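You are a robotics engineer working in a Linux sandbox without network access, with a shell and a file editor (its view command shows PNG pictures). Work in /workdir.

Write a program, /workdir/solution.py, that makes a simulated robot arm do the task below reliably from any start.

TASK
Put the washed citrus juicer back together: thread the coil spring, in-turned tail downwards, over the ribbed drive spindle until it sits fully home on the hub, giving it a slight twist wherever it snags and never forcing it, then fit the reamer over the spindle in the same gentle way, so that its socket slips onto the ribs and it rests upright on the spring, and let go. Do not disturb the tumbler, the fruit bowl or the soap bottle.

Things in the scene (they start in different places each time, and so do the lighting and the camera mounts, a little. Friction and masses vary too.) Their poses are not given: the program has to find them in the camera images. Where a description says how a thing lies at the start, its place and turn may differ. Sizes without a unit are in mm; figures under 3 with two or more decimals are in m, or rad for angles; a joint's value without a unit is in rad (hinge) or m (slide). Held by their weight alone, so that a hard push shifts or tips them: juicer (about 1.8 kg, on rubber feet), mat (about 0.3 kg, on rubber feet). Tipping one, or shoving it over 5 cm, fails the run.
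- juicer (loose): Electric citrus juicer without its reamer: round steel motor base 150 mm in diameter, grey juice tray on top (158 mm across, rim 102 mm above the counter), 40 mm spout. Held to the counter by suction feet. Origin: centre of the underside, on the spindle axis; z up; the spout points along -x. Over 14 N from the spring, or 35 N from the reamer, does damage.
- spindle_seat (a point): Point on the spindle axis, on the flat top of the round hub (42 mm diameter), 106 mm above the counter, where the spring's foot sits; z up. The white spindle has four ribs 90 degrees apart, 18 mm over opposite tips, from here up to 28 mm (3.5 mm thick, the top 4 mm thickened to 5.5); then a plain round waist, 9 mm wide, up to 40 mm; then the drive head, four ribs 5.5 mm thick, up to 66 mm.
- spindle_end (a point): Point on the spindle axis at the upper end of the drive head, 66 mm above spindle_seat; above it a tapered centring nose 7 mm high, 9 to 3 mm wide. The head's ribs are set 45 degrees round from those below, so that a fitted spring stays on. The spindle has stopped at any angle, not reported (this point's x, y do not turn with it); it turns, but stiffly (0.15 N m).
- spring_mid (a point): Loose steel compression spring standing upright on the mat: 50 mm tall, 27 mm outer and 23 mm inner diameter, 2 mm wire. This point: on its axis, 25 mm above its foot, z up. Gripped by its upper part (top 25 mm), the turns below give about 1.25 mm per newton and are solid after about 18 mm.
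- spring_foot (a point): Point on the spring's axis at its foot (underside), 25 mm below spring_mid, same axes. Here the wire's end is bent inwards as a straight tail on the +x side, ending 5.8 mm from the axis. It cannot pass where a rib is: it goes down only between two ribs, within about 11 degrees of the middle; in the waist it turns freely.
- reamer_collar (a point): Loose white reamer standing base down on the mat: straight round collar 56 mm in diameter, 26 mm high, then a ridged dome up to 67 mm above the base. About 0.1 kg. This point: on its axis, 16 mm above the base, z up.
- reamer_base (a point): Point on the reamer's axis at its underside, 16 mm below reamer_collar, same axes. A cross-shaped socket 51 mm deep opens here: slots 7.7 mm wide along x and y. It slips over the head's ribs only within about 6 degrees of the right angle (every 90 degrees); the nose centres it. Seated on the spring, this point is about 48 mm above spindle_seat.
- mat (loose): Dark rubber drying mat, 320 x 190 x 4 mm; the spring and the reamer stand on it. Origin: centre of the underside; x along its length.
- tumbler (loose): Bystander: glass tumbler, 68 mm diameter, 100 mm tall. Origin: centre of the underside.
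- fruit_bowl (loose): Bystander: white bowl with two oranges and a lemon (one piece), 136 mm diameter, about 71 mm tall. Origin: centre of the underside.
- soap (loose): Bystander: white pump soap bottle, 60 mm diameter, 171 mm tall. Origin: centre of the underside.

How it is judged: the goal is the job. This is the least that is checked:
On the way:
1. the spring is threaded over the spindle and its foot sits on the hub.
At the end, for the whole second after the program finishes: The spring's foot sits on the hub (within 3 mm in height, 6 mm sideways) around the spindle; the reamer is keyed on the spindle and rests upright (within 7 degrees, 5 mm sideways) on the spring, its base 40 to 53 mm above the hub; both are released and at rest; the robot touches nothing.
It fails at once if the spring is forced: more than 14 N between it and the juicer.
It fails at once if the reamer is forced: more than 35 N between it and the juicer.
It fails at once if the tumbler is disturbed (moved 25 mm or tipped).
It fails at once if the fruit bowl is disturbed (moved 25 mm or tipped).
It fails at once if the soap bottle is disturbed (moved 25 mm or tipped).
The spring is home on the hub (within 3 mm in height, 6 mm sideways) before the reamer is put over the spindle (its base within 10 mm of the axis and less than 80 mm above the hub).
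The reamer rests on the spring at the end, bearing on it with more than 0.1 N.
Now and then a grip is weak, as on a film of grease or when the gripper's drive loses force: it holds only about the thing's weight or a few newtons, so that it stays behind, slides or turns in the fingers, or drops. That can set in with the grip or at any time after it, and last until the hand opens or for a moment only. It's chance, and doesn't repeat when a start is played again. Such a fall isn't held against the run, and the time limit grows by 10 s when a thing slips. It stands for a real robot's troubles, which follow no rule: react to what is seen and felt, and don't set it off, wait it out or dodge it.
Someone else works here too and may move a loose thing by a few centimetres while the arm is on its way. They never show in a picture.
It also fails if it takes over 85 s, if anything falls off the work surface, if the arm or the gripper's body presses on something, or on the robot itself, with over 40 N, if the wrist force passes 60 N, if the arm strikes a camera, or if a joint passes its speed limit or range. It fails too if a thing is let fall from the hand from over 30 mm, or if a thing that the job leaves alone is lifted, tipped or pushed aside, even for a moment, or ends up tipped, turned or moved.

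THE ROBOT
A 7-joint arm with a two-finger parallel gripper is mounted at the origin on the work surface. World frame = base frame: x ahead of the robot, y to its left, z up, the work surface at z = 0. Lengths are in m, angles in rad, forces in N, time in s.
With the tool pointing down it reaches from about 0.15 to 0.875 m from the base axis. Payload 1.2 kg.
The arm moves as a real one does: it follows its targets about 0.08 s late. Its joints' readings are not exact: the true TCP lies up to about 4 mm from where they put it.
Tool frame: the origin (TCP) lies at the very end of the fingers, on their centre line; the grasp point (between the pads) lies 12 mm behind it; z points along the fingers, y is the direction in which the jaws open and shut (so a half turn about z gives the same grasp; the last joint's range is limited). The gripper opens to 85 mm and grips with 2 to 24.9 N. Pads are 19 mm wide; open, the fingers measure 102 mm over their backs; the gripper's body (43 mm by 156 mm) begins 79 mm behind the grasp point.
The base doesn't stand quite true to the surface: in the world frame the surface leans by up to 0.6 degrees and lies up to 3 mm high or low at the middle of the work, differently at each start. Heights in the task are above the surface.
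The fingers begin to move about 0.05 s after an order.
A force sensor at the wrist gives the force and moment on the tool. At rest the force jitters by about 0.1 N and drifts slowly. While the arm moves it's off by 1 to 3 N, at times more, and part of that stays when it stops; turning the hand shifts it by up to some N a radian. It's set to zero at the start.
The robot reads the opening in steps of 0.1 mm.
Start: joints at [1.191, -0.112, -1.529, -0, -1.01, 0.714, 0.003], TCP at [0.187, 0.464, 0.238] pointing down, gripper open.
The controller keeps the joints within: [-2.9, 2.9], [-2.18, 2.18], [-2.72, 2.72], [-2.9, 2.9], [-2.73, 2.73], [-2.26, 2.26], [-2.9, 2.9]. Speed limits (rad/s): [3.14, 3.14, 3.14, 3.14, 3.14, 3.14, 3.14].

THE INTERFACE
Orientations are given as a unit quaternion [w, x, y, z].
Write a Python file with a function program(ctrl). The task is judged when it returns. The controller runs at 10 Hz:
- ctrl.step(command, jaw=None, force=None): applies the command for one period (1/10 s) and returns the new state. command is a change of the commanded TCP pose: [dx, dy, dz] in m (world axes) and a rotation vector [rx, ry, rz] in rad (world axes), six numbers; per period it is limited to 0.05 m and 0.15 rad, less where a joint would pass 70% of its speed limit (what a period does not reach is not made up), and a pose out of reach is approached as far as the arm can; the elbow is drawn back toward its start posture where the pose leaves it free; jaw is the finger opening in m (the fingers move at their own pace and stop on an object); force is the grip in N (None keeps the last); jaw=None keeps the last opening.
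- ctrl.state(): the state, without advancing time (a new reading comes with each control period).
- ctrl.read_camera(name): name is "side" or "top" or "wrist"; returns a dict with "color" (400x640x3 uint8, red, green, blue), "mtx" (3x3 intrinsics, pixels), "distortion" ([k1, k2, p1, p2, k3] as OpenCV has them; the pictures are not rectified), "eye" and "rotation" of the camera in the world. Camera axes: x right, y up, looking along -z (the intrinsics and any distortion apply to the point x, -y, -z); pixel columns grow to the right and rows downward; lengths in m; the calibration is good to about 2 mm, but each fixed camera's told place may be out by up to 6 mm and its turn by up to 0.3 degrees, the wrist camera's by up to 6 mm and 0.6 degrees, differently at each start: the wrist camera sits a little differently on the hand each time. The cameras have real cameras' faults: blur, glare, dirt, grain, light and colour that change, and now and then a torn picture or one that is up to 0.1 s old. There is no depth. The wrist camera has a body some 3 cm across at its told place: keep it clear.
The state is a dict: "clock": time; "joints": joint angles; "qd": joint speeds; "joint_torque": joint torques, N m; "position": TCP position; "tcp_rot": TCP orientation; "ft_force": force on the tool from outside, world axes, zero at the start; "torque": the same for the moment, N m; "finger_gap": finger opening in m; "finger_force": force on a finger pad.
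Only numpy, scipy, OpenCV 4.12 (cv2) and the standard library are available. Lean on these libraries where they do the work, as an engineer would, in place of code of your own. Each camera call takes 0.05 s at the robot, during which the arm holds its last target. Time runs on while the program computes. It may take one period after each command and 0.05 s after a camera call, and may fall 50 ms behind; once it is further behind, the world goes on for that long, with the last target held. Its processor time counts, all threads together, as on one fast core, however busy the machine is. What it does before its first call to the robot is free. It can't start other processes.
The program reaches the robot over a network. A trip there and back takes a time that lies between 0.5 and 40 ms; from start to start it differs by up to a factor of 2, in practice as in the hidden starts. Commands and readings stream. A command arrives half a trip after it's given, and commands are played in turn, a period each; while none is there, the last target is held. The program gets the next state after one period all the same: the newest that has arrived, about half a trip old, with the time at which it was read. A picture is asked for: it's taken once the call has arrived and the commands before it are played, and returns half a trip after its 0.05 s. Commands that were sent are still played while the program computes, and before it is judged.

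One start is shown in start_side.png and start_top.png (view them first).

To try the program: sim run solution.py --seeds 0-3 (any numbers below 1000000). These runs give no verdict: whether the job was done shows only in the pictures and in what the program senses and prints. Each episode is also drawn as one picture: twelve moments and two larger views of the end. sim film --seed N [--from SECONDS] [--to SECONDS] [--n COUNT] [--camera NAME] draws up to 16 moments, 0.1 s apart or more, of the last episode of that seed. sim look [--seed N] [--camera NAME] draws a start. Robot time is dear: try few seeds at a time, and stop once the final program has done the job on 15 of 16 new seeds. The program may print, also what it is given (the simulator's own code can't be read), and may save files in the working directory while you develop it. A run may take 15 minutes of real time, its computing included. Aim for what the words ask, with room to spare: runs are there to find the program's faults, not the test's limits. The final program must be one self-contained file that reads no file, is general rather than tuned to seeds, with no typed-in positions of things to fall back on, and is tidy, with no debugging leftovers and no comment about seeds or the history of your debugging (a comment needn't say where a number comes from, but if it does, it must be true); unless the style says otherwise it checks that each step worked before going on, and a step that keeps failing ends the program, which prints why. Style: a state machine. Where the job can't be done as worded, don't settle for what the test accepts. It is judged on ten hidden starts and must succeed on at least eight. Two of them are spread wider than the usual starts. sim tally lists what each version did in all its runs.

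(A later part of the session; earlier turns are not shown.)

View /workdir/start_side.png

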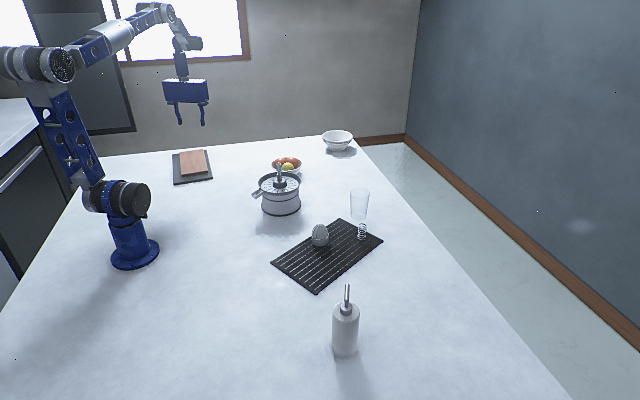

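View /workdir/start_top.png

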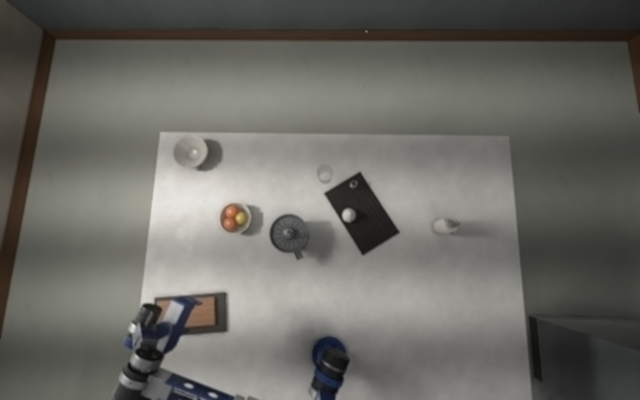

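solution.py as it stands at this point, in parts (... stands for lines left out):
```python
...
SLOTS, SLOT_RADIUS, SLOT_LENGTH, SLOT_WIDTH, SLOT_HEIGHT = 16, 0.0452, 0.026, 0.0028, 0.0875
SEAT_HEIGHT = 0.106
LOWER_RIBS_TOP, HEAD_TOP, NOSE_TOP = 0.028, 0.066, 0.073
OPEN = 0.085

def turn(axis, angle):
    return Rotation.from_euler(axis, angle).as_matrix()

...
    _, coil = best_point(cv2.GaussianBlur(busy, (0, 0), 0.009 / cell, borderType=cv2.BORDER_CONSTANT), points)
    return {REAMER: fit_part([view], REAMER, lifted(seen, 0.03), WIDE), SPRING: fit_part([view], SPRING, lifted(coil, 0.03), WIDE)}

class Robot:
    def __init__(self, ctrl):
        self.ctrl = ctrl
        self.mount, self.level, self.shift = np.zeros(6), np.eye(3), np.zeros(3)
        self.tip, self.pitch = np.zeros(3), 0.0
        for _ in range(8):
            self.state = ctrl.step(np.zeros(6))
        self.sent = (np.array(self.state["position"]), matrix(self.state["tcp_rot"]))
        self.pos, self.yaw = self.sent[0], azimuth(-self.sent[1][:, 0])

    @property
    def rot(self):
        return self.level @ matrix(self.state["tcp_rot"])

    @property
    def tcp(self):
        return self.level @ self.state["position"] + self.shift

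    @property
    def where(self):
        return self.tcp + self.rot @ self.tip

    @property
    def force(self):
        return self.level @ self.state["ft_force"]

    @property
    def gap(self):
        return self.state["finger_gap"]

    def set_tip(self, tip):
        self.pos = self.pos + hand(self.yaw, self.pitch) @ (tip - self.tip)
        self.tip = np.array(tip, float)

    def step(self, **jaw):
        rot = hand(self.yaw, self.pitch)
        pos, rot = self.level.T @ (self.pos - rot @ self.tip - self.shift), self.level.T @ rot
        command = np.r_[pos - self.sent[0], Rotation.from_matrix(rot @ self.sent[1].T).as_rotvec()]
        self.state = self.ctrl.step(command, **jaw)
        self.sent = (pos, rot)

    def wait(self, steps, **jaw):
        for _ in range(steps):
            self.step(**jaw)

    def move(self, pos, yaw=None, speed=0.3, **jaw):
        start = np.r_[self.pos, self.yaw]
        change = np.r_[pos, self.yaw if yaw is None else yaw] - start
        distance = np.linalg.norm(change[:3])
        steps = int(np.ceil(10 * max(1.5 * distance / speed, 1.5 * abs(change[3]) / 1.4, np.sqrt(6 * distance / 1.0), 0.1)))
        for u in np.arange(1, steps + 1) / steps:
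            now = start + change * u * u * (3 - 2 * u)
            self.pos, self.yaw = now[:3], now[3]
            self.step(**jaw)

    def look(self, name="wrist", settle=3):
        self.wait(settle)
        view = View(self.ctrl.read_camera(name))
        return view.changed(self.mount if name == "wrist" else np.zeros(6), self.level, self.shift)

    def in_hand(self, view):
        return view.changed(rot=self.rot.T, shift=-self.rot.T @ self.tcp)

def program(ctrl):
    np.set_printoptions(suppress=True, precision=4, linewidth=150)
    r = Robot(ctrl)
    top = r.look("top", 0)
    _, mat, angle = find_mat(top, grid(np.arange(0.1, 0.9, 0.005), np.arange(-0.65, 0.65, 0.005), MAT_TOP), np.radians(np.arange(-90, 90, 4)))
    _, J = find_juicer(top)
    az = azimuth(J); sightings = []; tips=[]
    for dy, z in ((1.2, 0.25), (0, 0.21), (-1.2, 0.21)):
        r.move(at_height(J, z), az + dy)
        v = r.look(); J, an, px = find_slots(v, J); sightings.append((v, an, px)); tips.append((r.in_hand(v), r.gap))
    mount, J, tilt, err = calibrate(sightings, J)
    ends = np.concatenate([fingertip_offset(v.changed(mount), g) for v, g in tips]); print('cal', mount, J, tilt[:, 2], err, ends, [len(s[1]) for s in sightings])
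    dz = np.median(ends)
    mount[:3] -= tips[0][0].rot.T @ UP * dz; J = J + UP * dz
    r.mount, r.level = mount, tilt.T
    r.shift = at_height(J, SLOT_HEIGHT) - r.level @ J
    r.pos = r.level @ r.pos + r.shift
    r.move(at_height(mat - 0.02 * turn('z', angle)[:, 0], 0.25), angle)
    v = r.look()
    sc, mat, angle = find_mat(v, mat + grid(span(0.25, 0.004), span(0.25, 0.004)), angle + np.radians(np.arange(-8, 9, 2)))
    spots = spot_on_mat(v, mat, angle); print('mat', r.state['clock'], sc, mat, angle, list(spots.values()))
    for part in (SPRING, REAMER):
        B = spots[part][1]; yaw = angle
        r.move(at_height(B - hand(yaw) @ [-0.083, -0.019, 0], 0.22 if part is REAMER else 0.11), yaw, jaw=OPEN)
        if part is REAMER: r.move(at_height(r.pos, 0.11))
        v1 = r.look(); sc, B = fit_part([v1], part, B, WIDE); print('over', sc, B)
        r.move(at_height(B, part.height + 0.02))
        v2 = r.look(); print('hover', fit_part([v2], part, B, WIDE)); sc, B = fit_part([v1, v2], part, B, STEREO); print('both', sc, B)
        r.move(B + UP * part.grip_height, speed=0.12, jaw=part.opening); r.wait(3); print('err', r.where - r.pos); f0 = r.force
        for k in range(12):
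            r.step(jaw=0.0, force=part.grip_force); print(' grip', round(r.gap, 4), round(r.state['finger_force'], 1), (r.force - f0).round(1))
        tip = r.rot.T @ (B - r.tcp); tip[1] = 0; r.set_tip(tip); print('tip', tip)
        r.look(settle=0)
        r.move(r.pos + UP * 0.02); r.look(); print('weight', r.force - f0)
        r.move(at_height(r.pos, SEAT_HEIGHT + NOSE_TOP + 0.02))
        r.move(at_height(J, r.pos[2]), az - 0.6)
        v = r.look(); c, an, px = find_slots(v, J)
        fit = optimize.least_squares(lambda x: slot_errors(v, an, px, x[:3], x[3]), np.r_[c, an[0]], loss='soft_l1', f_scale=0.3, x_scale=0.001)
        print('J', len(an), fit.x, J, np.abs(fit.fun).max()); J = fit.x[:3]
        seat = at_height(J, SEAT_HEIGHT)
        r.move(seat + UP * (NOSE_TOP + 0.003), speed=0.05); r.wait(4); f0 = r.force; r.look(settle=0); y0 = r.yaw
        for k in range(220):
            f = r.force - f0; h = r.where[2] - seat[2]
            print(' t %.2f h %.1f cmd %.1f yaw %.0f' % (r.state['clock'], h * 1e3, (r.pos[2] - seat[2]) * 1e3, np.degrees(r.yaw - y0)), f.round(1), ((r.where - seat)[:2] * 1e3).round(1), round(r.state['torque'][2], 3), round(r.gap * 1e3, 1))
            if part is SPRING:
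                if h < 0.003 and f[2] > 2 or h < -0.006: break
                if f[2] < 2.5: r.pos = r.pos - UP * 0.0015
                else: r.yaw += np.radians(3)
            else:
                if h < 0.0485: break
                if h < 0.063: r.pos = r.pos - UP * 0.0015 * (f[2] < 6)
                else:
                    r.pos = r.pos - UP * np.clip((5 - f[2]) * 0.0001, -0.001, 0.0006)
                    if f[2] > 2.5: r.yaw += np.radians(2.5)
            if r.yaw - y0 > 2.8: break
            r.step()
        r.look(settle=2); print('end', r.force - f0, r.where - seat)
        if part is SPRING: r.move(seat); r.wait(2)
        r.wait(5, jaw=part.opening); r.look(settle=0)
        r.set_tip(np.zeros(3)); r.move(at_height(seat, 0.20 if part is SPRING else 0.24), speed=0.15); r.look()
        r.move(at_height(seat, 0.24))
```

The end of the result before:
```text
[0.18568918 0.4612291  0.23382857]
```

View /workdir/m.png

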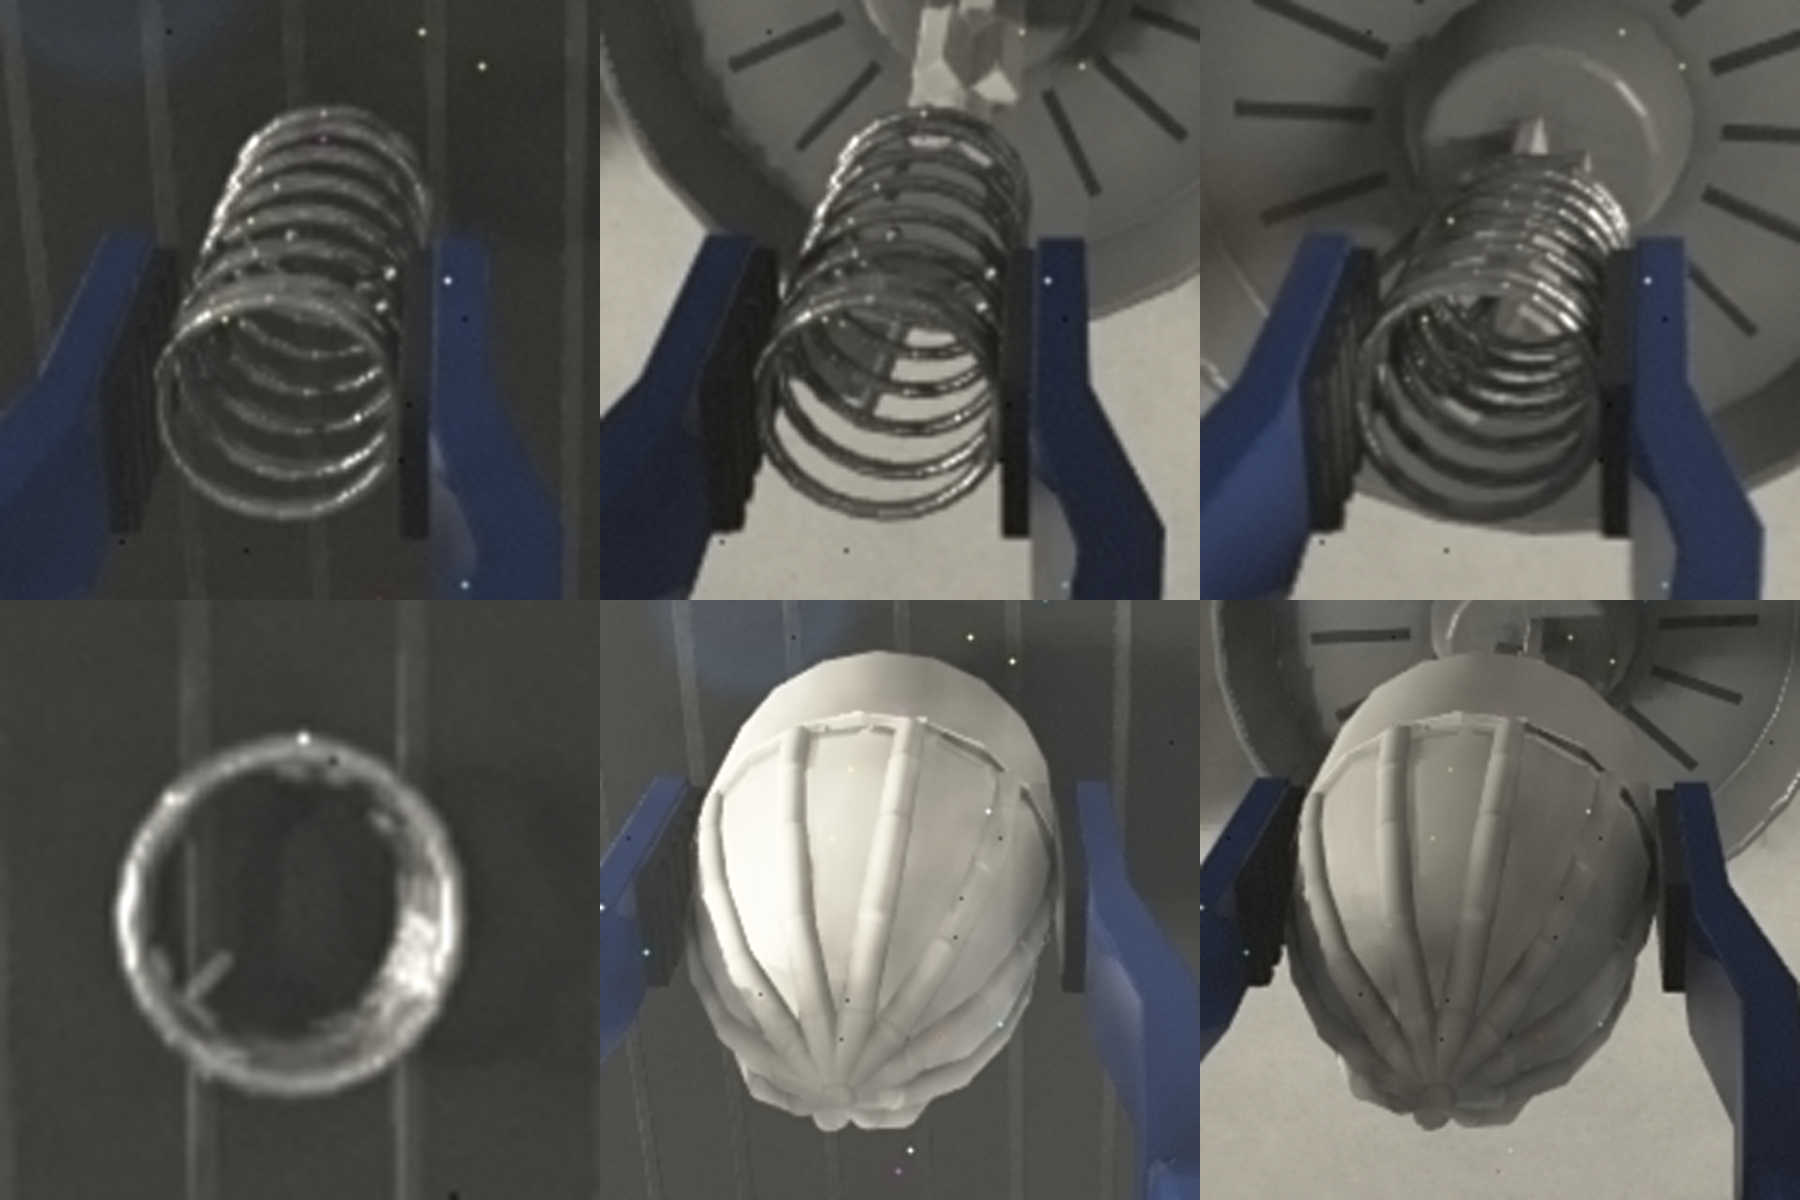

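```bash
cd /workdir; python3 - <<'E'
s=open('solution.py').read()
head=s[:s.index('class Robot:')]
head=head.replace('''WIDE = [''','''def edge_fit(view, edge, normals, shifts):
    uv = view.project(edge + shifts[:, None])
    log, along = view.log(0.7), normals[:, ::-1] * [1, -1]
    across = np.abs(read(log, uv - 1.3 * normals) - read(log, uv + 1.3 * normals))
    clutter = np.abs(read(log, uv - 1.3 * along) - read(log, uv + 1.3 * along))
    return (np.tanh(across / 0.2) - np.tanh(clutter / 0.2)).mean(axis=1)

def likeness(view, part, base, rot, shifts, whole=True):
    scores = []
    if whole or part.ring is None:
        scores.append(edge_fit(view, *outline(view, base + part.body @ rot.T), shifts))
    if part.ring is not None:
        for scale in (1.0, 13.5 / 11.5):
            ring = outline(view, base + (part.ring * [scale, scale, 1]) @ rot.T, 36)
            scores.append(edge_fit(view, *ring, shifts) - 0.5 * edge_fit(view, *ring, shifts + rot[:, 2] * 0.007))
    return np.mean(scores, axis=0)

def held_pose(view, part, tip, lean, whole):
    """view in tool frame"""
    slides = span(0.016, 0.0005)
    pivot = np.array([0, 0, -0.010])
    found = []
    for swing in np.radians(span(24, 2) if whole else [0.0]):
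        rot = turn("y", lean + swing) @ hand(0.0)
        base = pivot + turn("y", swing) @ (tip - pivot)
        score = likeness(view, part, base, rot, np.outer(slides, UP), whole)
        found.append((score.max(), base + UP * slides[score.argmax()], lean + swing))
        if swing == 0: still = score[np.abs(slides) < 0.0011].max()
    return still, max(found, key=lambda f: f[0])

def fit_tray(view, near):
    centre, angles, pixels = find_slots(view, near)
    if len(angles) < 5:
        return None
    fit = optimize.least_squares(lambda x: np.append(slot_errors(view, angles, pixels, x[:3], x[3]), 100 * (x[2] - SLOT_HEIGHT)),
                                 np.r_[centre, angles[0]], loss="soft_l1", f_scale=0.3, x_scale=0.001, max_nfev=10)
    return fit.x[:3] + UP * (SEAT_HEIGHT - SLOT_HEIGHT)

def pick_yaw(base, mat, angle, others, now):
    body = grid(span(0.022, 0.022), span(0.078, 0.026)).reshape(-1, 3)
    footprint = np.vstack([body, CAMERA + circle(0.02, 0, 6)])
    def cost(yaw):
        points = base + footprint @ hand(yaw).T
        overhang = (np.abs((points - mat) @ turn("z", angle))[:, :2] - MAT_SIZE / 2).max()
        crowding = sum(max(0, radius + 0.03 - np.linalg.norm((points - place)[:, :2], axis=1).min()) for place, radius in others)
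        return max(overhang, 0) + 3 * crowding + 0.004 * abs(yaw - now)
    return min(azimuth(base) + span(2.0, 0.1), key=cost)

WIDE = [''').replace('OPEN = 0.085','OPEN = 0.085\nCAMERA = np.array([-0.083, -0.019, 0.0])\nTRAVEL = 0.205')
body='''class Robot:
    def __init__(self, ctrl):
        self.ctrl = ctrl
        self.state = ctrl.state()
        self.mount, self.level, self.shift = np.zeros(6), np.eye(3), np.zeros(3)
        self.tip, self.lean = np.zeros(3), 0.0
        self.sent_pos, self.sent_rot = np.array(self.state["position"]), matrix(self.state["tcp_rot"])
        self.misses, self.bias = [], np.zeros(6)
        self.pos, self.yaw = self.sent_pos, azimuth(-self.sent_rot[:, 0])

    @property
    def rot(self):
        return self.level @ matrix(self.state["tcp_rot"])

    @property
    def tcp(self):
        return self.level @ self.state["position"] + self.shift

    @property
    def where(self):
        return self.tcp + self.rot @ self.tip

    @property
    def wrench(self):
        return np.r_[self.state["ft_force"], self.state["torque"]]

    @property
    def gap(self):
        return self.state["finger_gap"]

    def set_tip(self, tip):
        self.pos = self.pos + hand(self.yaw, -self.lean) @ (tip - self.tip)
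        self.tip = np.array(tip, float)

    def step(self, **jaw):
        rot = hand(self.yaw, -self.lean)
        pos = self.level.T @ (self.pos - rot @ self.tip - self.shift) - self.bias[:3]
        rot = self.level.T @ rot @ Rotation.from_rotvec(-self.bias[3:]).as_matrix()
        command = np.r_[pos - self.sent_pos, Rotation.from_matrix(rot @ self.sent_rot.T).as_rotvec()]
        self.state = self.ctrl.step(command, **jaw)
        self.sent_pos, self.sent_rot = pos, rot

    def wait(self, steps, **jaw):
        for _ in range(steps):
            self.step(**jaw)

    def move(self, pos, yaw=None, speed=0.3, **jaw):
        start = np.r_[self.pos, self.yaw]
        change = np.r_[pos, self.yaw if yaw is None else yaw] - start
        distance = np.linalg.norm(change[:3])
        steps = int(np.ceil(10 * max(1.5 * distance / speed, 1.5 * abs(change[3]) / 1.35, np.sqrt(6 * distance / 1.0), 0.1)))
        for u in np.arange(1, steps + 1) / steps:
            now = start + change * u * u * (3 - 2 * u)
            self.pos, self.yaw = now[:3], now[3]
            self.step(**jaw)

    def settle(self):
        self.wait(2)
        for _ in range(5):
            before = self.tcp
            self.step()
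            if np.linalg.norm(self.tcp - before) < 0.0004:
                break
        twist = Rotation.from_matrix(self.sent_rot.T @ matrix(self.state["tcp_rot"])).as_rotvec()
        self.misses.append(np.r_[self.state["position"] - self.sent_pos, twist])
        self.bias = np.median(self.misses[-7:], axis=0)

    def snap(self, name="wrist"):
        view = View(self.ctrl.read_camera(name))
        return view.changed(self.mount if name == "wrist" else np.zeros(6), self.level, self.shift)

    def look(self):
        self.settle()
        return self.snap()

    def in_hand(self, view):
        return view.changed(rot=self.rot.T, shift=-self.rot.T @ self.tcp)

    def travel(self, pos, yaw, **jaw):
        if self.pos[2] < TRAVEL - 0.005:
            self.move(at_height(self.pos, TRAVEL))
        self.move(pos, yaw, **jaw)

def program(ctrl):
    np.set_printoptions(suppress=True, precision=4, linewidth=150)
    r = Robot(ctrl)
    top = r.snap("top"); r.snap("side")
    _, mat, angle = find_mat(top, grid(np.arange(0.1, 0.9, 0.005), np.arange(-0.65, 0.65, 0.005), MAT_TOP), np.radians(np.arange(-90, 90, 4)))
    _, J = find_juicer(top)
    az = azimuth(J); sightings = []; tips=[]
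    for dy, z in ((1.2, 0.25), (0, 0.21), (-1.2, 0.21)):
        r.move(at_height(J, z), az + dy)
        v = r.look(); J, an, px = find_slots(v, J); sightings.append((v, an, px)); tips.append((r.in_hand(v), r.gap))
    mount, J, tilt, err = calibrate(sightings, J)
    ends = np.concatenate([fingertip_offset(v.changed(mount), g) for v, g in tips]); print('cal', mount, J, tilt[:, 2], err, ends, [len(s[1]) for s in sightings])
    dz = np.median(ends)
    mount[:3] -= tips[0][0].rot.T @ UP * dz; J = J + UP * dz
    r.mount, r.level = mount, tilt.T
    r.shift = at_height(J, SLOT_HEIGHT) - r.level @ J
    r.pos = r.level @ r.pos + r.shift
    print('CAL', r.mount.tolist(), r.level.tolist(), r.shift.tolist())
    r.move(at_height(mat, 0.26), angle)
    v = r.look()
    sc, mat, angle = find_mat(v, mat + grid(span(0.25, 0.004), span(0.25, 0.004)), angle + np.radians(np.arange(-8, 9, 2)))
    spots = spot_on_mat(v, mat, angle); print('mat', r.state['clock'], sc, mat, angle, list(spots.values()))
    for part in (SPRING, REAMER):
        B = spots[part][1]; yaw = pick_yaw(B, mat, angle, [(J, 0.079)], r.yaw)
        over = B - hand(yaw) @ CAMERA; over *= min(1, 0.75 / np.hypot(*over[:2]))
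        r.travel(at_height(over, TRAVEL), yaw, jaw=OPEN)
        v1 = r.look(); sc, B = fit_part([v1], part, B, WIDE); print('over', sc, B)
        r.move(at_height(B, TRAVEL - 0.01)); r.move(at_height(B, part.height + 0.018))
        v2 = r.look(); sc, B2 = fit_part([v2], part, B, WIDE); print('hover', sc, B2)
        if np.linalg.norm(B2 - B) > 0.005: B = B2
        else: sc, B = fit_part([v1, v2], part, B, STEREO); print('both', sc, B)
        r.move(at_height(B, r.pos[2]), jaw=part.opening)
        r.move(B + UP * part.grip_height, speed=0.12, jaw=part.opening); v = r.look(); print('err', r.where - r.pos, fit_part([v], part, B, WIDE)); f0 = r.wrench
        r.wait(5, jaw=0.0, force=part.grip_force); print(' grip', round(r.gap, 4), round(r.state['finger_force'], 1), (r.wrench - f0).round(1))
        tip = r.rot.T @ (B - r.tcp); tip[1] = 0; r.set_tip(tip); print('tip', tip)
        r.move(r.pos + UP * 0.012); v = r.look(); print('lifted', r.state['clock'], held_pose(r.in_hand(v), part, r.tip, 0, True))
        side = np.sign(r.yaw - az)
        r.travel(at_height(J, TRAVEL), az + side * 1.2)
        v = r.look(); seat = fit_tray(v, J); print('J', seat, J, held_pose(r.in_hand(v), part, r.tip, 0, True), r.gap); J = seat
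        r.move(seat + UP * (NOSE_TOP + 0.004), speed=0.06); r.settle(); f0 = r.wrench; y0 = r.yaw
        snag = False; ok = False
        for k in range(160):
            f = r.wrench - f0; h = r.where[2] - seat[2]; note = ''
            if k % 4 == 0:
                v = r.snap(); now = fit_tray(v, seat); hp = held_pose(r.in_hand(v), part, r.tip, 0, False)
                note = '%s %.2f %.2f %.1f' % (None if now is None else ((now - seat) * 1e3).round(1), hp[0], hp[1][0], (hp[1][1] - r.tip)[2] * 1e3)
                if now is not None and np.linalg.norm((now - seat)[:2]) > 0.006:
                    if h > 0.05: r.move(at_height(r.pos, seat[2] + NOSE_TOP + 0.008))
                    J = seat = fit_tray(r.look(), now); r.move(at_height(seat, r.pos[2])); snag = False
            print(' t %.2f h %.1f cmd %.1f yaw %.0f' % (r.state['clock'], h * 1e3, (r.pos[2] - seat[2]) * 1e3, np.degrees(r.yaw - y0)), f[:3].round(1), ((r.where - seat)[:2] * 1e3).round(1), round(f[5], 3), round(r.gap * 1e3, 1), round(r.state['finger_force']), note)
            if part is SPRING:
                if h < 0.003 and f[2] > 2 or h < -0.006: ok = True; break
                snag = f[2] > (1.7 if snag else 2.7)
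                if snag: r.yaw -= side * np.radians(3)
                else: r.pos = r.pos - UP * 0.002
            else:
                if h < 0.0495: ok = True; break
                if abs(f[5]) > 0.07: r.yaw += np.sign(f[5]) * np.radians(1.5)
                if h < 0.063: r.pos = r.pos - UP * 0.0015 * (f[2] < 6)
                else:
                    r.pos = r.pos - UP * np.clip((4.5 - f[2]) * 0.0002, -0.001, 0.001)
                    if f[2] > 2.5 and abs(f[5]) < 0.07: r.yaw -= side * np.radians(2.5)
            if abs(r.yaw - y0) > 3.0: break
            r.step()
        r.wait(3); r.snap(); print('end', r.wrench - f0, r.where - seat)
        if not ok: return
        if part is SPRING: r.move(seat); r.wait(1)
        r.wait(4, jaw=part.opening)
        r.set_tip(np.zeros(3)); r.move(at_height(seat, TRAVEL if part is SPRING else 0.24), speed=0.15, jaw=OPEN); v = r.look()
        hs = np.arange(-0.01, 0.08, 0.0005); sc = likeness(v, part, seat, np.eye(3), np.outer(hs, UP)); print('inspect', r.state['clock'], sc.max(), hs[sc.argmax()])
'''
open('solution.py','w').write(head+body)
E
cat solution.py rec.py > dev.py; sim run dev.py --seeds 2-4 > out.txt; grep -v '^     t' out.txt | grep -v CAL;  grep '^     t' out.txt | head -150
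```

```text
seed 2: ran (50.85 s, 0.07 s of it while the program computed)
  peaks (forces smoothed over 0.04 s; joint_speed as a share of its limit): {'wrist_N': 4.08, 'joint_speed': 0.45}; upsets: ['juicer was moved 19 mm at 20.3 s']
  printed:
    REC d/r_1799215632_8880.pkl
    cal [-0.     -0.0044 -0.0016 -0.0021 -0.0069 -0.0009] [0.5149 0.2607 0.0846] [0.0051 0.0025 1.    ] 0.2836508409204213 [-0.0013  0.     -0.0013  0.     -0.0023 -0.0018] [13, 12, 12]
    mat 9.0917 0.5555793046951294 [ 0.566 -0.14   0.004] 0.03490658503988659 [(np.float32(0.8401057), array([ 0.55  , -0.1619,  0.004 ])), (np.float32(0.7548762), array([ 0.6805, -0.142 ,  0.004 ]))]
    over 0.81044054 [ 0.6798 -0.1418  0.004 ]
    hover 0.5627747 [ 0.681  -0.1423  0.004 ]
    both 0.6751318 [ 0.6798 -0.1413  0.0015]
    err [-0.0004 -0.0005 -0.0005] (np.float32(0.5251138), array([ 0.68  , -0.141 ,  0.0015]))
     grip 0.0252 14.0 [ 0.5  0.4  0.4  0.  -0.  -0. ]
    tip [-0.0004  0.      0.0284]
    lifted 14.8417 (np.float32(0.44896567), (np.float32(0.46534026), array([-0.0017,  0.    ,  0.0284]), np.float64(-0.03490658503988659)))
    J [0.5148 0.2608 0.106 ] [0.5149 0.2607 0.0834] (np.float32(0.38082758), (np.float32(0.40823284), array([-0.0017,  0.    ,  0.0284]), np.float64(-0.03490658503988659))) 0.025194
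    end [-0.4272 -0.1583  3.7846  0.0166  0.1219  0.0081] [-0.0002  0.0002 -0.0033]
    inspect 31.9 0.19621432 0.0010000000000000096
    over 0.8366283 [ 0.5505 -0.1629  0.004 ]
    hover 0.736766 [ 0.5505 -0.1624  0.004 ]
    both 0.78697383 [ 0.5502 -0.1627  0.003 ]
    err [ 0.0003 -0.0001  0.    ] (np.float32(0.40836048), array([ 0.55  , -0.1627,  0.003 ]))
     grip 0.0549 20.0 [-0.2  0.5  0.8  0.  -0.  -0. ]
    tip [0.0001 0.     0.008 ]
    lifted 39.9583 (np.float32(0.51207167), (np.float32(0.51207167), array([0.0001, 0.    , 0.009 ]), np.float64(0.0)))
    J [0.5318 0.252  0.1068] [0.5314 0.2517 0.1053] (np.float32(0.40117106), (np.float32(0.54393554), array([0.002 , 0.    , 0.0099]), np.float64(0.10471975511965978))) 0.054876
    end [-0.3141  0.1475  3.4029 -0.0314  0.0028 -0.0012] [-0.0001 -0.      0.0474]
    inspect 49.4917 0.56547856 0.04700000000000005
seed 3: ran (50.02 s, 0.17 s of it while the program computed)
  peaks (forces smoothed over 0.04 s; joint_speed as a share of its limit): {'wrist_N': 4.26, 'joint_speed': 0.46}; upsets: ['juicer was moved 25 mm at 3.0 s']
  printed:
    REC d/r_1799215632_8883.pkl
    cal [-0.0012 -0.0013 -0.0005 -0.0048  0.0042 -0.0006] [ 0.5994 -0.1194  0.084 ] [0.0007 0.0042 1.    ] 0.2706007899772942 [-0.002  -0.0025 -0.0027 -0.003  -0.0025 -0.003 ] [11, 12, 13]
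    mat 10.8667 0.5389378070831299 [0.571 0.219 0.004] -0.3839724354387525 [(np.float32(0.8779595), array([0.6054, 0.2193, 0.004 ])), (np.float32(0.69020325), array([0.5065, 0.1725, 0.004 ]))]
    over 0.8636005 [0.5085 0.1718 0.004 ]
    hover 0.40719593 [0.5083 0.1718 0.004 ]
    both 0.63729346 [0.5083 0.1718 0.0033]
    err [-0.0006  0.0001 -0.0004] (np.float32(0.29025435), array([0.5078, 0.1713, 0.0033]))
     grip 0.0257 14.0 [ 0.2 -0.2  0.1 -0.  -0.   0. ]
    tip [-0.0002  0.      0.0286]
    lifted 17.725 (np.float32(0.3382785), (np.float32(0.38948622), array([-0.0015,  0.    ,  0.0256]), np.float64(-0.03490658503988659)))
    J [ 0.5992 -0.1196  0.1053] [ 0.5994 -0.1194  0.0813] (np.float32(0.31072164), (np.float32(0.38219324), array([-0.0015,  0.    ,  0.0261]), np.float64(-0.03490658503988659))) 0.025704
    end [ 0.2394  0.0376  2.9771  0.0548  0.0079 -0.0082] [-0.0004  0.0002 -0.0042]
    inspect 30.5 0.23353517 0.004000000000000012
    over 0.89987004 [0.6064 0.2181 0.004 ]
    hover 0.6591828 [0.6056 0.2183 0.004 ]
    both 0.83970165 [0.6066 0.2183 0.008 ]
    err [-0.0001  0.0004 -0.    ] (np.float32(0.61097234), array([0.6071, 0.2183, 0.008 ]))
     grip 0.0558 20.0 [ 0.1 -0.3  0.9 -0.  -0.   0. ]
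    tip [-0.0003  0.      0.0079]
    lifted 37.8333 (np.float32(0.5046995), (np.float32(0.5993543), array([0.0016, 0.    , 0.0118]), np.float64(0.10471975511965978)))
    J [ 0.5994 -0.1194  0.1058] [ 0.5992 -0.1196  0.1053] (np.float32(0.48912933), (np.float32(0.48912933), array([-0.0003,  0.    ,  0.0079]), np.float64(0.0))) 0.055793999999999996
    end [ 0.0624  0.0073  3.0055 -0.0107  0.0235 -0.0035] [-0.0002  0.0001  0.0475]
    inspect 48.65 0.5065276 0.05000000000000005
seed 4: ran (52.56 s, 0.09 s of it while the program computed)
  peaks (forces smoothed over 0.04 s; joint_speed as a share of its limit): {'wrist_N': 5.28, 'joint_speed': 0.5}
  printed:
    REC d/r_1799215632_8882.pkl
    cal [-0.0001 -0.0001 -0.0006 -0.0022 -0.0006  0.0006] [0.65  0.106 0.082] [0.0176 0.0077 0.9998] 0.394050167127034 [0.005  0.0037 0.0047 0.003  0.0045 0.0027] [12, 12, 10]
    mat 9.8083 0.5597277879714966 [ 0.554 -0.246  0.004] -0.17453292519943295 [(np.float32(0.8850266), array([ 0.4499, -0.2398,  0.004 ])), (np.float32(0.7542921), array([ 0.6353, -0.2237,  0.004 ]))]
    over 0.86591613 [ 0.6348 -0.2242  0.004 ]
    hover 0.6734848 [ 0.6345 -0.225   0.004 ]
    both 0.7749838 [ 0.6345 -0.2242  0.0023]
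    err [ 0.0001  0.0001 -0.0004] (np.float32(0.620221), array([ 0.6345, -0.2242,  0.0023]))
     grip 0.0257 14.0 [ 0.3 -0.   0.1 -0.  -0.1  0. ]
    tip [0.0001 0.     0.0286]
    lifted 16.1667 (np.float32(0.48860517), (np.float32(0.48860517), array([0.0001, 0.    , 0.0281]), np.float64(0.0)))
    J [0.6501 0.1061 0.1064] [0.65   0.106  0.0861] (np.float32(0.43161544), (np.float32(0.47607708), array([-0.0026,  0.    ,  0.031 ]), np.float64(-0.06981317007977318))) 0.025704
    end [-1.8816 -1.0662  3.5146 -0.0352  0.1642 -0.0238] [ 0.0003  0.0001 -0.0041]
    inspect 30.6 0.24673896 -0.0014999999999999927
    over 0.9098556 [ 0.4501 -0.24    0.004 ]
    hover 0.84249485 [ 0.4511 -0.2403  0.004 ]
    both 0.8792509 [ 0.4504 -0.2403  0.0025]
    err [0.0004 0.0004 0.    ] (np.float32(0.5520548), array([ 0.4506, -0.2403,  0.0025]))
     grip 0.0545 20.0 [-0.3 -0.  -0.3 -0.  -0.  -0. ]
    tip [-0.      0.      0.0076]
    lifted 38.2583 (np.float32(0.4910236), (np.float32(0.55134), array([0.0012, 0.    , 0.0086]), np.float64(0.06981317007977318)))
    J [0.65   0.1059 0.1058] [0.6501 0.1061 0.1064] (np.float32(0.4532594), (np.float32(0.5450126), array([0.0024, 0.    , 0.012 ]), np.float64(0.13962634015954636))) 0.054468
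    end [-0.1487  1.2558  3.7268  0.0261  0.0666  0.0156] [0.0003 0.0003 0.0475]
    inspect 51.1917 0.47686344 0.053000000000000054
seed 2 drawn, picture: /workdir/pics/film_8_2.png
seed 3 drawn, picture: /workdir/pics/film_8_3.png
seed 4 drawn, picture: /workdir/pics/film_8_4.png
3 run
     t 19.67 h 77.2 cmd 77.0 yaw 0 [0. 0. 0.] [ 0.2 -0.1] 0.0 25.2 14 [-0.1 -0.1 -0.3] 0.44 0.44 1.0
     t 19.82 h 76.6 cmd 75.0 yaw 0 [0.  0.1 0.2] [ 0.2 -0.1] 0.001 25.2 14 
     t 19.93 h 74.9 cmd 73.0 yaw 0 [-0.6  0.3 -0.4] [ 0.  -0.2] 0.004 25.2 14 
     t 20.02 h 72.9 cmd 71.0 yaw 0 [-0.1  0.1  0.3] [ 0.1 -0.2] 0.009 25.2 14 
     t 20.12 h 70.8 cmd 69.0 yaw 0 [ 0.  -0.  -0.2] [ 0.  -0.2] -0.005 25.2 14 [-0.  -0.1 -0.1] 0.38 0.38 1.0
     t 20.29 h 68.6 cmd 67.0 yaw 0 [-0.1 -0.3 -0.1] [ 0.1 -0.2] 0.007 25.2 14 
     t 20.39 h 66.8 cmd 65.0 yaw 0 [ 0.1  0.3 -0.4] [ 0.1 -0.2] 0.009 25.2 14 
     t 20.49 h 65.1 cmd 63.0 yaw 0 [-0.2  0.6  1.1] [ 0.  -0.2] 0.004 25.2 14 
     t 22.12 h 63.6 cmd 81.7 yaw 0 [-0.2  0.4  2. ] [-1.5  1.6] 0.0 25.2 14 [16.5 -9.3 -0.4] 0.43 0.43 1.0
     t 22.23 h 82.1 cmd 79.7 yaw 0 [ 0.3 -0.1 -0.2] [ 1.4 -2.3] -0.01 25.2 14 
     t 22.32 h 81.4 cmd 77.7 yaw 0 [-0.3  0.8  1. ] [ 1.5 -2.6] -0.002 25.2 14 
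     t 22.43 h 80.6 cmd 75.7 yaw 0 [-0.4 -0.1  0.3] [1.7 0.4] 0.001 25.2 14 
     t 22.52 h 78.0 cmd 73.7 yaw 0 [-0.2  0.8 -0. ] [0.9 2.6] 0.005 25.2 14 [0.2 0.1 0.9] 0.38 0.40 1.5
     t 22.68 h 74.3 cmd 71.7 yaw 0 [-0.   0.2  0.2] [0.2 1.2] -0.001 25.2 14 
     t 22.78 h 72.1 cmd 69.7 yaw 0 [-0.8 -0.1  0.6] [0.1 1.3] 0.01 25.2 14 
     t 22.88 h 69.7 cmd 67.7 yaw 0 [-0.5  0.3  0.1] [-0.5  1.7] 0.003 25.2 14 
     t 22.98 h 67.6 cmd 65.7 yaw 0 [-0.4  0.  -0.1] [-0.4  1.1] 0.003 25.2 14 [0.  0.1 0.3] 0.36 0.36 1.0
     t 23.14 h 65.8 cmd 63.7 yaw 0 [-0.4  0.   1.8] [-0.1  0.9] -0.0 25.2 14 
     t 23.24 h 64.4 cmd 61.7 yaw 0 [-0.3  0.2  2. ] [0.1 0.8] 0.006 25.2 14 
     t 23.34 h 62.8 cmd 59.7 yaw 0 [-0.1  0.4  3.5] [0.2 0.7] 0.006 25.2 14 
     t 23.44 h 61.5 cmd 59.7 yaw 3 [-0.1  0.6  4.4] [0.4 0.7] -0.004 25.2 14 [0.  0.1 0.4] 0.43 0.43 1.0
     t 23.61 h 61.3 cmd 59.7 yaw 6 [0.4 0.8 4.5] [0.6 0.8] -0.011 25.2 14 
     t 23.71 h 61.3 cmd 59.7 yaw 9 [0.1 0.7 4.2] [0.8 0.8] -0.012 25.2 14 
     t 23.81 h 61.3 cmd 59.7 yaw 12 [-0.4 -0.2  4.9] [1.  0.8] -0.006 25.2 14 
     t 23.91 h 61.3 cmd 59.7 yaw 15 [-0.7  0.1  4.5] [1.2 0.7] -0.003 25.2 14 [-0.1  0.1  0. ] 0.37 0.37 -0.5
     t 24.07 h 61.2 cmd 59.7 yaw 18 [ 0.2 -0.3  3.8] [1.2 0.6] -0.004 25.2 14 
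     t 24.18 h 61.0 cmd 59.7 yaw 21 [0.7 0.6 4.2] [1.2 0.4] -0.003 25.2 14 
     t 24.27 h 58.7 cmd 59.7 yaw 24 [-0.  -0.8 -0.4] [-1.5 -1.3] 0.003 25.2 14 
     t 24.38 h 57.7 cmd 57.7 yaw 24 [ 0.6 -0.2 -0. ] [-0.  -0.6] 0.002 25.2 14 [ 0.2 -0.3  1.3] 0.31 0.31 1.0
     t 24.54 h 56.2 cmd 55.7 yaw 24 [ 0.2 -0.4  0.7] [-0.9 -1. ] -0.0 25.2 14 
     t 24.64 h 54.9 cmd 53.7 yaw 24 [ 0.6 -0.4  0.2] [ 0.3 -0.4] 0.001 25.2 14 
     t 24.74 h 53.1 cmd 51.7 yaw 24 [ 0.  -0.1 -0.4] [ 0.1 -0.5] 0.001 25.2 14 
     t 24.84 h 51.3 cmd 49.7 yaw 24 [-0.1  0.4 -0. ] [ 0.2 -0.5] -0.001 25.2 14 [ 0.  -0.1  0.8] 0.25 0.25 1.0
     t 25.00 h 49.3 cmd 47.7 yaw 24 [0.3 0.7 0.1] [ 0.2 -0.3] 0.002 25.2 14 
     t 25.10 h 47.5 cmd 45.7 yaw 24 [ 0.2 -0.5 -0.1] [ 0.2 -0.3] 0.002 25.2 14 
     t 25.20 h 45.5 cmd 43.7 yaw 24 [ 0.5  0.2 -0.6] [ 0.1 -0.2] 0.001 25.2 14 
     t 25.30 h 43.5 cmd 41.7 yaw 24 [ 0.1  0.2 -0.6] [ 0.1 -0.2] 0.003 25.2 14 [ 0.  -0.2  0.7] 0.28 0.28 1.0
     t 25.46 h 41.3 cmd 39.7 yaw 24 [-0.2 -0.2  0. ] [ 0.1 -0.2] 0.003 25.2 14 
     t 25.56 h 39.6 cmd 37.7 yaw 24 [ 0.1 -0.5  0.5] [ 0.1 -0.2] -0.004 25.2 14 
     t 25.66 h 37.5 cmd 35.7 yaw 24 [ 0.2 -0.1  0.5] [ 0.1 -0.2] 0.002 25.2 14 
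     t 25.76 h 35.5 cmd 33.7 yaw 24 [ 0.8 -0.5  0.2] [ 0.1 -0.2] 0.001 25.2 14 [ 0.2 -0.5  1.4] 0.37 0.37 1.0
     t 25.93 h 33.4 cmd 31.7 yaw 24 [ 0.6 -0.2  0. ] [ 0.1 -0. ] -0.006 25.2 14 
     t 26.02 h 31.6 cmd 29.7 yaw 24 [-0.1 -0.   0.3] [0. 0.] -0.003 25.2 14 
     t 26.12 h 29.5 cmd 27.7 yaw 24 [-0.3 -0.3  0. ] [-0.   0.1] -0.0 25.2 14 
     t 26.23 h 27.8 cmd 25.7 yaw 24 [-0.3  0.   1.1] [0.1 0.1] -0.0 25.2 14 [ 0.1 -0.4  0.9] 0.33 0.33 -0.5
     t 26.39 h 26.3 cmd 23.7 yaw 24 [-0.1 -0.3  2.1] [0.1 0.1] 0.008 25.2 14 
     t 26.49 h 24.8 cmd 21.7 yaw 24 [ 0.  -0.1  3.5] [0.2 0.1] 0.001 25.2 14 
     t 26.59 h 23.4 cmd 21.7 yaw 27 [ 0.4 -0.3  3.8] [0.3 0.2] 0.003 25.2 14 
     t 26.69 h 23.4 cmd 21.7 yaw 30 [0.5 0.2 3.9] [0.5 0.5] -0.007 25.2 14 [ 0.  -0.3  0.8] 0.35 0.35 0.5
     t 26.86 h 23.4 cmd 21.7 yaw 33 [-0.2  0.   4. ] [0.7 0.8] 0.007 25.2 14 
     t 26.96 h 23.4 cmd 21.7 yaw 36 [-0.6 -0.1  3.5] [0.8 0.9] -0.012 25.2 14 
     t 27.06 h 23.4 cmd 21.7 yaw 39 [0.1 1.1 4.1] [0.8 0.9] -0.013 25.2 14 
     t 27.16 h 23.4 cmd 21.7 yaw 42 [0.7 0.4 4.2] [0.8 1. ] -0.01 25.2 14 [-0.  -0.3  0.4] 0.20 0.21 1.5
     t 27.32 h 23.2 cmd 21.7 yaw 45 [0.2 0.6 4.2] [0.8 1. ] -0.009 25.2 14 
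     t 27.43 h 23.1 cmd 21.7 yaw 48 [-0.9  0.6  4.3] [0.8 1.1] -0.012 25.2 14 
     t 27.52 h 23.1 cmd 21.7 yaw 51 [0.  0.3 4.4] [0.8 1.1] -0.009 25.2 14 
     t 27.62 h 23.1 cmd 21.7 yaw 54 [ 0.3 -0.1  3.8] [0.8 1.1] -0.005 25.2 14 [-0.  -0.3  0.3] 0.20 0.24 5.0
     t 27.78 h 23.0 cmd 21.7 yaw 57 [ 0.5 -0.2  4.6] [0.7 1.1] -0.012 25.2 14 
     t 27.88 h 23.0 cmd 21.7 yaw 60 [-0.2  0.   4.6] [0.7 1.1] -0.008 25.2 14 
     t 27.98 h 22.9 cmd 21.7 yaw 63 [0.9 0.3 4.3] [0.7 1.1] 0.005 25.2 14 
     t 28.08 h 22.9 cmd 21.7 yaw 66 [ 0.3 -0.4  4.2] [0.7 0.9] -0.007 25.2 14 [-0.1 -0.4 -0.2] 0.29 0.29 0.5
     t 28.24 h 20.0 cmd 21.7 yaw 69 [ 1.4 -0.5  0. ] [-1.5 -0.7] 0.006 25.2 14 
     t 28.34 h 19.5 cmd 19.7 yaw 69 [ 1.  -0.4  0.6] [-0.2  0.3] 0.0 25.2 14 
     t 28.44 h 18.0 cmd 17.7 yaw 69 [ 0.8  0.  -0.3] [-1.1  0. ] -0.002 25.2 14 
     t 28.54 h 16.5 cmd 15.7 yaw 69 [1.  0.4 0.2] [-0.4  0.1] 0.0 25.2 14 [ 0.2 -0.4  0.7] 0.34 0.34 1.0
     t 28.71 h 15.0 cmd 13.7 yaw 69 [ 1.4 -0.5  0.1] [-0.3  0.4] 0.0 25.2 14 
     t 28.81 h 13.4 cmd 11.7 yaw 69 [ 1.2 -0.2  0.3] [-0.2  0.5] 0.007 25.2 14 
     t 28.91 h 11.4 cmd 9.7 yaw 69 [0.3 0.2 0. ] [-0.2  0.4] 0.001 25.2 14 
     t 29.01 h 9.4 cmd 7.7 yaw 69 [ 0.8  0.  -0.1] [-0.3  0.5] 0.006 25.2 14 [ 0.2 -0.4  0.8] 0.26 0.26 1.0
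     t 29.18 h 7.3 cmd 5.7 yaw 69 [ 0.5 -0.3  0.3] [-0.2  0.4] 0.003 25.2 14 
     t 29.27 h 5.6 cmd 3.7 yaw 69 [ 0.6 -0.5 -0.3] [-0.1  0.3] 0.006 25.2 14 
     t 29.38 h 3.5 cmd 1.7 yaw 69 [1.1 0.  0.5] [-0.1  0.2] 0.009 25.2 14 
     t 29.48 h 1.5 cmd -0.3 yaw 69 [1.1 0.  0.5] [-0.1  0.1] -0.003 25.2 14 [ 0.1 -0.5  0.4] 0.19 0.19 1.0
     t 29.64 h -0.0 cmd -2.3 yaw 69 [ 0.5 -0.3  1.7] [-0.1  0.1] 0.005 25.2 14 
     t 29.74 h -1.5 cmd -4.3 yaw 69 [-0.1  0.4  2.7] [-0.2  0.1] 0.001 25.2 14 
     t 44.48 h 77.1 cmd 77.0 yaw 0 [0. 0. 0.] [0.2 0.2] 0.0 54.9 20 [ 0.  -0.1 -0.2] 0.42 0.43 1.5
     t 44.64 h 76.8 cmd 76.1 yaw 0 [-0.1 -0.2 -0.1] [0.1 0.1] -0.005 54.9 20 
     t 44.74 h 75.7 cmd 75.2 yaw 0 [-0.1  0.4  0.1] [-0.3 -0.1] 0.005 54.9 20 
     t 44.84 h 74.9 cmd 74.3 yaw 0 [-0.1 -0.1 -0.1] [-0.2 -0. ] -0.007 54.9 20 
     t 44.94 h 74.2 cmd 73.4 yaw 0 [-0.4 -0.4  0.1] [-0.2 -0. ] -0.007 54.9 20 [ 0.  -0.1 -0.1] 0.44 0.44 1.0
     t 45.11 h 73.4 cmd 72.5 yaw 0 [ 0.1  0.2 -0.1] [-0.2 -0. ] -0.002 54.9 20 
     t 45.21 h 72.6 cmd 71.6 yaw 0 [-0.5 -0.1  0.2] [-0.2 -0. ] -0.005 54.9 20 
     t 45.31 h 71.6 cmd 70.7 yaw 0 [-0.2  0.2 -0.2] [-0.2 -0. ] -0.002 54.9 20 
     t 45.41 h 70.6 cmd 69.8 yaw 0 [-0.3  0.4  0. ] [-0.2 -0. ] -0.006 54.9 20 [ 0.1 -0.1 -0.2] 0.44 0.44 1.5
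     t 45.58 h 69.6 cmd 68.9 yaw 0 [ 0.1 -0.2  0.1] [-0.2 -0. ] 0.003 54.9 20 
     t 45.67 h 68.8 cmd 68.0 yaw 0 [-0.1 -0.4 -0.1] [-0.2 -0. ] -0.001 54.9 20 
     t 45.77 h 67.8 cmd 67.1 yaw 0 [-0.2 -0.2  0. ] [-0.2 -0. ] 0.001 54.9 20 
     t 45.88 h 66.9 cmd 66.2 yaw 0 [-0.1 -0.2  0.1] [-0.2 -0. ] -0.003 54.9 20 [ 0.  -0.1 -0. ] 0.42 0.42 1.0
     t 46.03 h 65.9 cmd 65.3 yaw 0 [-0.1 -0.2  0.1] [-0.2 -0. ] -0.001 54.9 20 
     t 46.13 h 65.2 cmd 64.4 yaw 0 [-0.2  0.   0.2] [-0.2 -0. ] 0.003 54.9 20 
     t 46.23 h 64.3 cmd 63.6 yaw 0 [-0.1 -0.1 -0.3] [-0.2 -0. ] 0.001 54.9 20 
     t 46.33 h 63.4 cmd 62.6 yaw 0 [-0.4 -0.1 -0.6] [-0.2 -0. ] -0.004 54.9 20 [ 0.  -0.   0.1] 0.43 0.43 1.5
     t 46.49 h 62.3 cmd 61.6 yaw 0 [0.  0.1 0.3] [-0.2 -0. ] -0.008 54.9 20 
     t 46.59 h 61.3 cmd 60.1 yaw 0 [-0.1 -0.5 -0.4] [-0.2 -0. ] -0.006 54.9 20 
     t 46.69 h 59.8 cmd 58.6 yaw 0 [ 0.   0.  -0.2] [-0.2 -0. ] -0.002 54.9 20 
     t 46.79 h 58.3 cmd 57.1 yaw 0 [-0.3 -0.4  0.2] [-0.2 -0. ] 0.001 54.9 20 [0.  0.1 0.7] 0.42 0.42 1.5
     t 46.96 h 56.7 cmd 55.6 yaw 0 [ 0.2 -0.3  0.2] [-0.2 -0. ] 0.003 54.9 20 
     t 47.06 h 55.3 cmd 54.1 yaw 0 [0.5 0.3 0.3] [-0.2 -0. ] -0.001 54.9 20 
     t 47.16 h 53.8 cmd 52.6 yaw 0 [-0.4  0.2 -0.6] [-0.2 -0. ] 0.002 54.9 20 
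     t 47.26 h 52.3 cmd 51.1 yaw 0 [-0.3 -0.1 -0.2] [-0.2 -0. ] -0.006 54.9 20 [ 0.  -0.   0.2] 0.47 0.48 1.5
     t 47.42 h 50.9 cmd 49.6 yaw 0 [-0.  -0.5  1. ] [-0.2 -0. ] 0.002 54.9 20 
     t 47.52 h 49.9 cmd 48.1 yaw 0 [-0.4  0.   1.8] [-0.1 -0. ] 0.005 54.9 20 
     t 47.62 h 48.8 cmd 46.6 yaw 0 [-0.2  0.   2.3] [-0.1 -0. ] -0.002 54.9 20 
     t 22.16 h 77.1 cmd 77.0 yaw 0 [0. 0. 0.] [-0.3 -0.3] 0.0 25.7 14 [0.2 0.2 0.5] 0.31 0.35 -2.0
     t 22.32 h 76.6 cmd 75.0 yaw 0 [-0.3  0.5  0.6] [-0.2 -0.3] -0.009 25.7 14 
     t 22.43 h 74.8 cmd 73.0 yaw 0 [-0.1  0.   0.6] [-0.5 -0.2] -0.003 25.7 14 
     t 22.52 h 72.8 cmd 71.0 yaw 0 [ 0.4 -0.4  0.8] [-0.5 -0.2] -0.006 25.7 14 
     t 22.62 h 70.7 cmd 69.0 yaw 0 [0.2 0.1 0.3] [-0.5 -0.2] -0.0 25.7 14 [0.1 0.1 0.1] 0.33 0.38 -1.5
     t 22.78 h 68.5 cmd 67.0 yaw 0 [0.4 0.2 0.5] [-0.5 -0.2] -0.007 25.7 14 
     t 22.88 h 66.7 cmd 65.0 yaw 0 [-0.3  0.   0.2] [-0.5 -0.2] -0.009 25.7 14 
     t 22.98 h 64.6 cmd 63.0 yaw 0 [0.4 0.2 0.3] [-0.5 -0.2] 0.007 25.7 14 
     t 23.08 h 62.6 cmd 61.0 yaw 0 [-0.1  0.4  0.1] [-0.5 -0.2] -0.002 25.7 14 [0.2 0.2 0.1] 0.34 0.39 -1.5
     t 23.24 h 60.4 cmd 59.0 yaw 0 [0.1 0.4 0.3] [-0.5 -0.2] -0.008 25.7 14 
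     t 23.34 h 58.7 cmd 57.0 yaw 0 [ 0.8 -0.6  0.4] [-0.5 -0.2] 0.003 25.7 14 
     t 23.44 h 56.6 cmd 55.0 yaw 0 [0.4 0.4 0.1] [-0.5 -0.2] -0.006 25.7 14 
     t 23.54 h 54.6 cmd 53.0 yaw 0 [0.3 0.1 0.1] [-0.5 -0.2] -0.006 25.7 14 [ 0.1  0.1 -0.6] 0.33 0.39 -1.5
     t 23.70 h 52.4 cmd 51.0 yaw 0 [-0.1 -0.   0.5] [-0.5 -0.1] -0.016 25.7 14 
     t 23.80 h 50.7 cmd 49.0 yaw 0 [0.1 0.6 0.1] [-0.4  0. ] -0.005 25.7 14 
     t 23.90 h 48.6 cmd 47.0 yaw 0 [0.4 0.5 0.7] [-0.4  0.1] 0.002 25.7 14 
     t 24.00 h 46.6 cmd 45.0 yaw 0 [0.3 0.2 0.1] [-0.5  0.1] -0.004 25.7 14 [ 0.1  0.1 -0.7] 0.33 0.39 -1.5
     t 24.16 h 44.5 cmd 43.0 yaw 0 [-0.  -0.3  0.1] [-0.4  0.1] -0.009 25.7 14 
     t 24.26 h 42.7 cmd 41.0 yaw 0 [0.  0.4 0.2] [-0.4  0.1] -0.007 25.7 14 
     t 24.36 h 40.6 cmd 39.0 yaw 0 [ 0.2 -0.2 -0.1] [-0.4  0.1] -0.014 25.7 14 
     t 24.46 h 38.6 cmd 37.0 yaw 0 [-0.1  0.   0.6] [-0.5  0.1] -0.008 25.7 14 [0.2 0.2 0. ] 0.32 0.35 -2.0
     t 24.62 h 36.4 cmd 35.0 yaw 0 [0.3 0.2 0.8] [-0.4  0.1] -0.01 25.7 14 
     t 24.72 h 34.7 cmd 33.0 yaw 0 [ 0.5 -0.3  0.4] [-0.4  0.1] -0.006 25.7 14 
     t 24.82 h 32.6 cmd 31.0 yaw 0 [0.1 0.4 0.2] [-0.4  0.1] -0.007 25.7 14 
     t 24.92 h 30.6 cmd 29.0 yaw 0 [ 0.2 -0.   0.4] [-0.4  0.1] -0.007 25.7 14 [0.2 0.3 0.3] 0.34 0.38 -1.5
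     t 25.07 h 28.5 cmd 27.0 yaw 0 [0.2 0.1 0.2] [-0.4  0.2] -0.004 25.7 14 
     t 25.18 h 26.7 cmd 25.0 yaw 0 [0.2 0.4 0.7] [-0.3  0.1] -0.008 25.7 14 
     t 25.27 h 25.2 cmd 23.0 yaw 0 [0.4 0.1 1.7] [-0.2  0.1] -0.004 25.7 14 
     t 25.38 h 23.7 cmd 21.0 yaw 0 [0.5 0.2 3. ] [-0.2  0.2] -0.006 25.7 14 [0.4 0.2 0.6] 0.30 0.34 -2.0
     t 25.54 h 22.3 cmd 21.0 yaw -3 [0.5 0.1 3.8] [-0.1  0.1] -0.004 25.7 14 
     t 25.64 h 22.3 cmd 21.0 yaw -6 [ 0.7 -0.1  3.9] [-0.1 -0.1] -0.001 25.7 14 
     t 25.74 h 22.3 cmd 21.0 yaw -9 [-0.2  0.7  3.7] [-0.1 -0.6] -0.007 25.7 14 
     t 25.84 h 22.3 cmd 21.0 yaw -12 [ 0.3 -0.4  3.8] [-0.2 -0.9] 0.004 25.7 14 [ 0.2  0.3 -0. ] 0.30 0.40 -2.0
     t 26.01 h 22.3 cmd 21.0 yaw -15 [0.2 0.2 3. ] [-0.2 -1.3] -0.002 25.7 14 
     t 26.11 h 22.3 cmd 21.0 yaw -18 [-0.3  0.9  3.4] [-0.3 -1.6] 0.002 25.7 14 
     t 26.21 h 22.3 cmd 21.0 yaw -21 [ 0.9 -0.1  3.3] [-0.4 -1.7] 0.003 25.7 14 
     t 26.31 h 22.3 cmd 21.0 yaw -24 [ 1.1 -0.5  3.5] [-0.5 -1.6] -0.001 25.7 14 [ 0.3 -0.  -0. ] 0.30 0.38 -2.5
     t 26.48 h 22.0 cmd 21.0 yaw -27 [ 0.2 -0.1  4. ] [-0.5 -1.6] 0.004 25.7 14 
     t 26.57 h 21.9 cmd 21.0 yaw -30 [-0.4 -0.6  4.4] [-0.5 -1.5] -0.003 25.7 14 
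     t 26.68 h 21.8 cmd 21.0 yaw -33 [0.2 1.2 1.8] [-0.5 -1.3] -0.002 25.7 14 
     t 26.77 h 19.8 cmd 21.0 yaw -36 [ 1.   0.2 -0.4] [-1.6  0.1] 0.004 25.7 14 [ 0.2 -0.4 -0.4] 0.34 0.38 -1.5
     t 26.94 h 19.2 cmd 19.0 yaw -36 [ 0.7 -0.2  0.3] [-0.1  0.1] -0.01 25.7 14 
     t 27.04 h 17.6 cmd 17.0 yaw -36 [ 0.2 -0.5  0.2] [-1.   0.5] 0.002 25.7 14 
     t 27.14 h 15.9 cmd 15.0 yaw -36 [-0.1 -0.2 -0.1] [-0.7  0.4] -0.003 25.7 14 
     t 27.24 h 14.2 cmd 13.0 yaw -36 [-0.   0.3 -0.1] [-0.5  0.5] 0.0 25.7 14 [ 0.3 -0.1 -0.1] 0.34 0.40 -1.5
     t 27.41 h 12.3 cmd 11.0 yaw -36 [0.1 0.1 0.1] [-0.4  0.5] -0.007 25.7 14 
     t 27.51 h 10.6 cmd 9.0 yaw -36 [ 0.1  0.1 -0.1] [-0.3  0.5] -0.008 25.7 14
```

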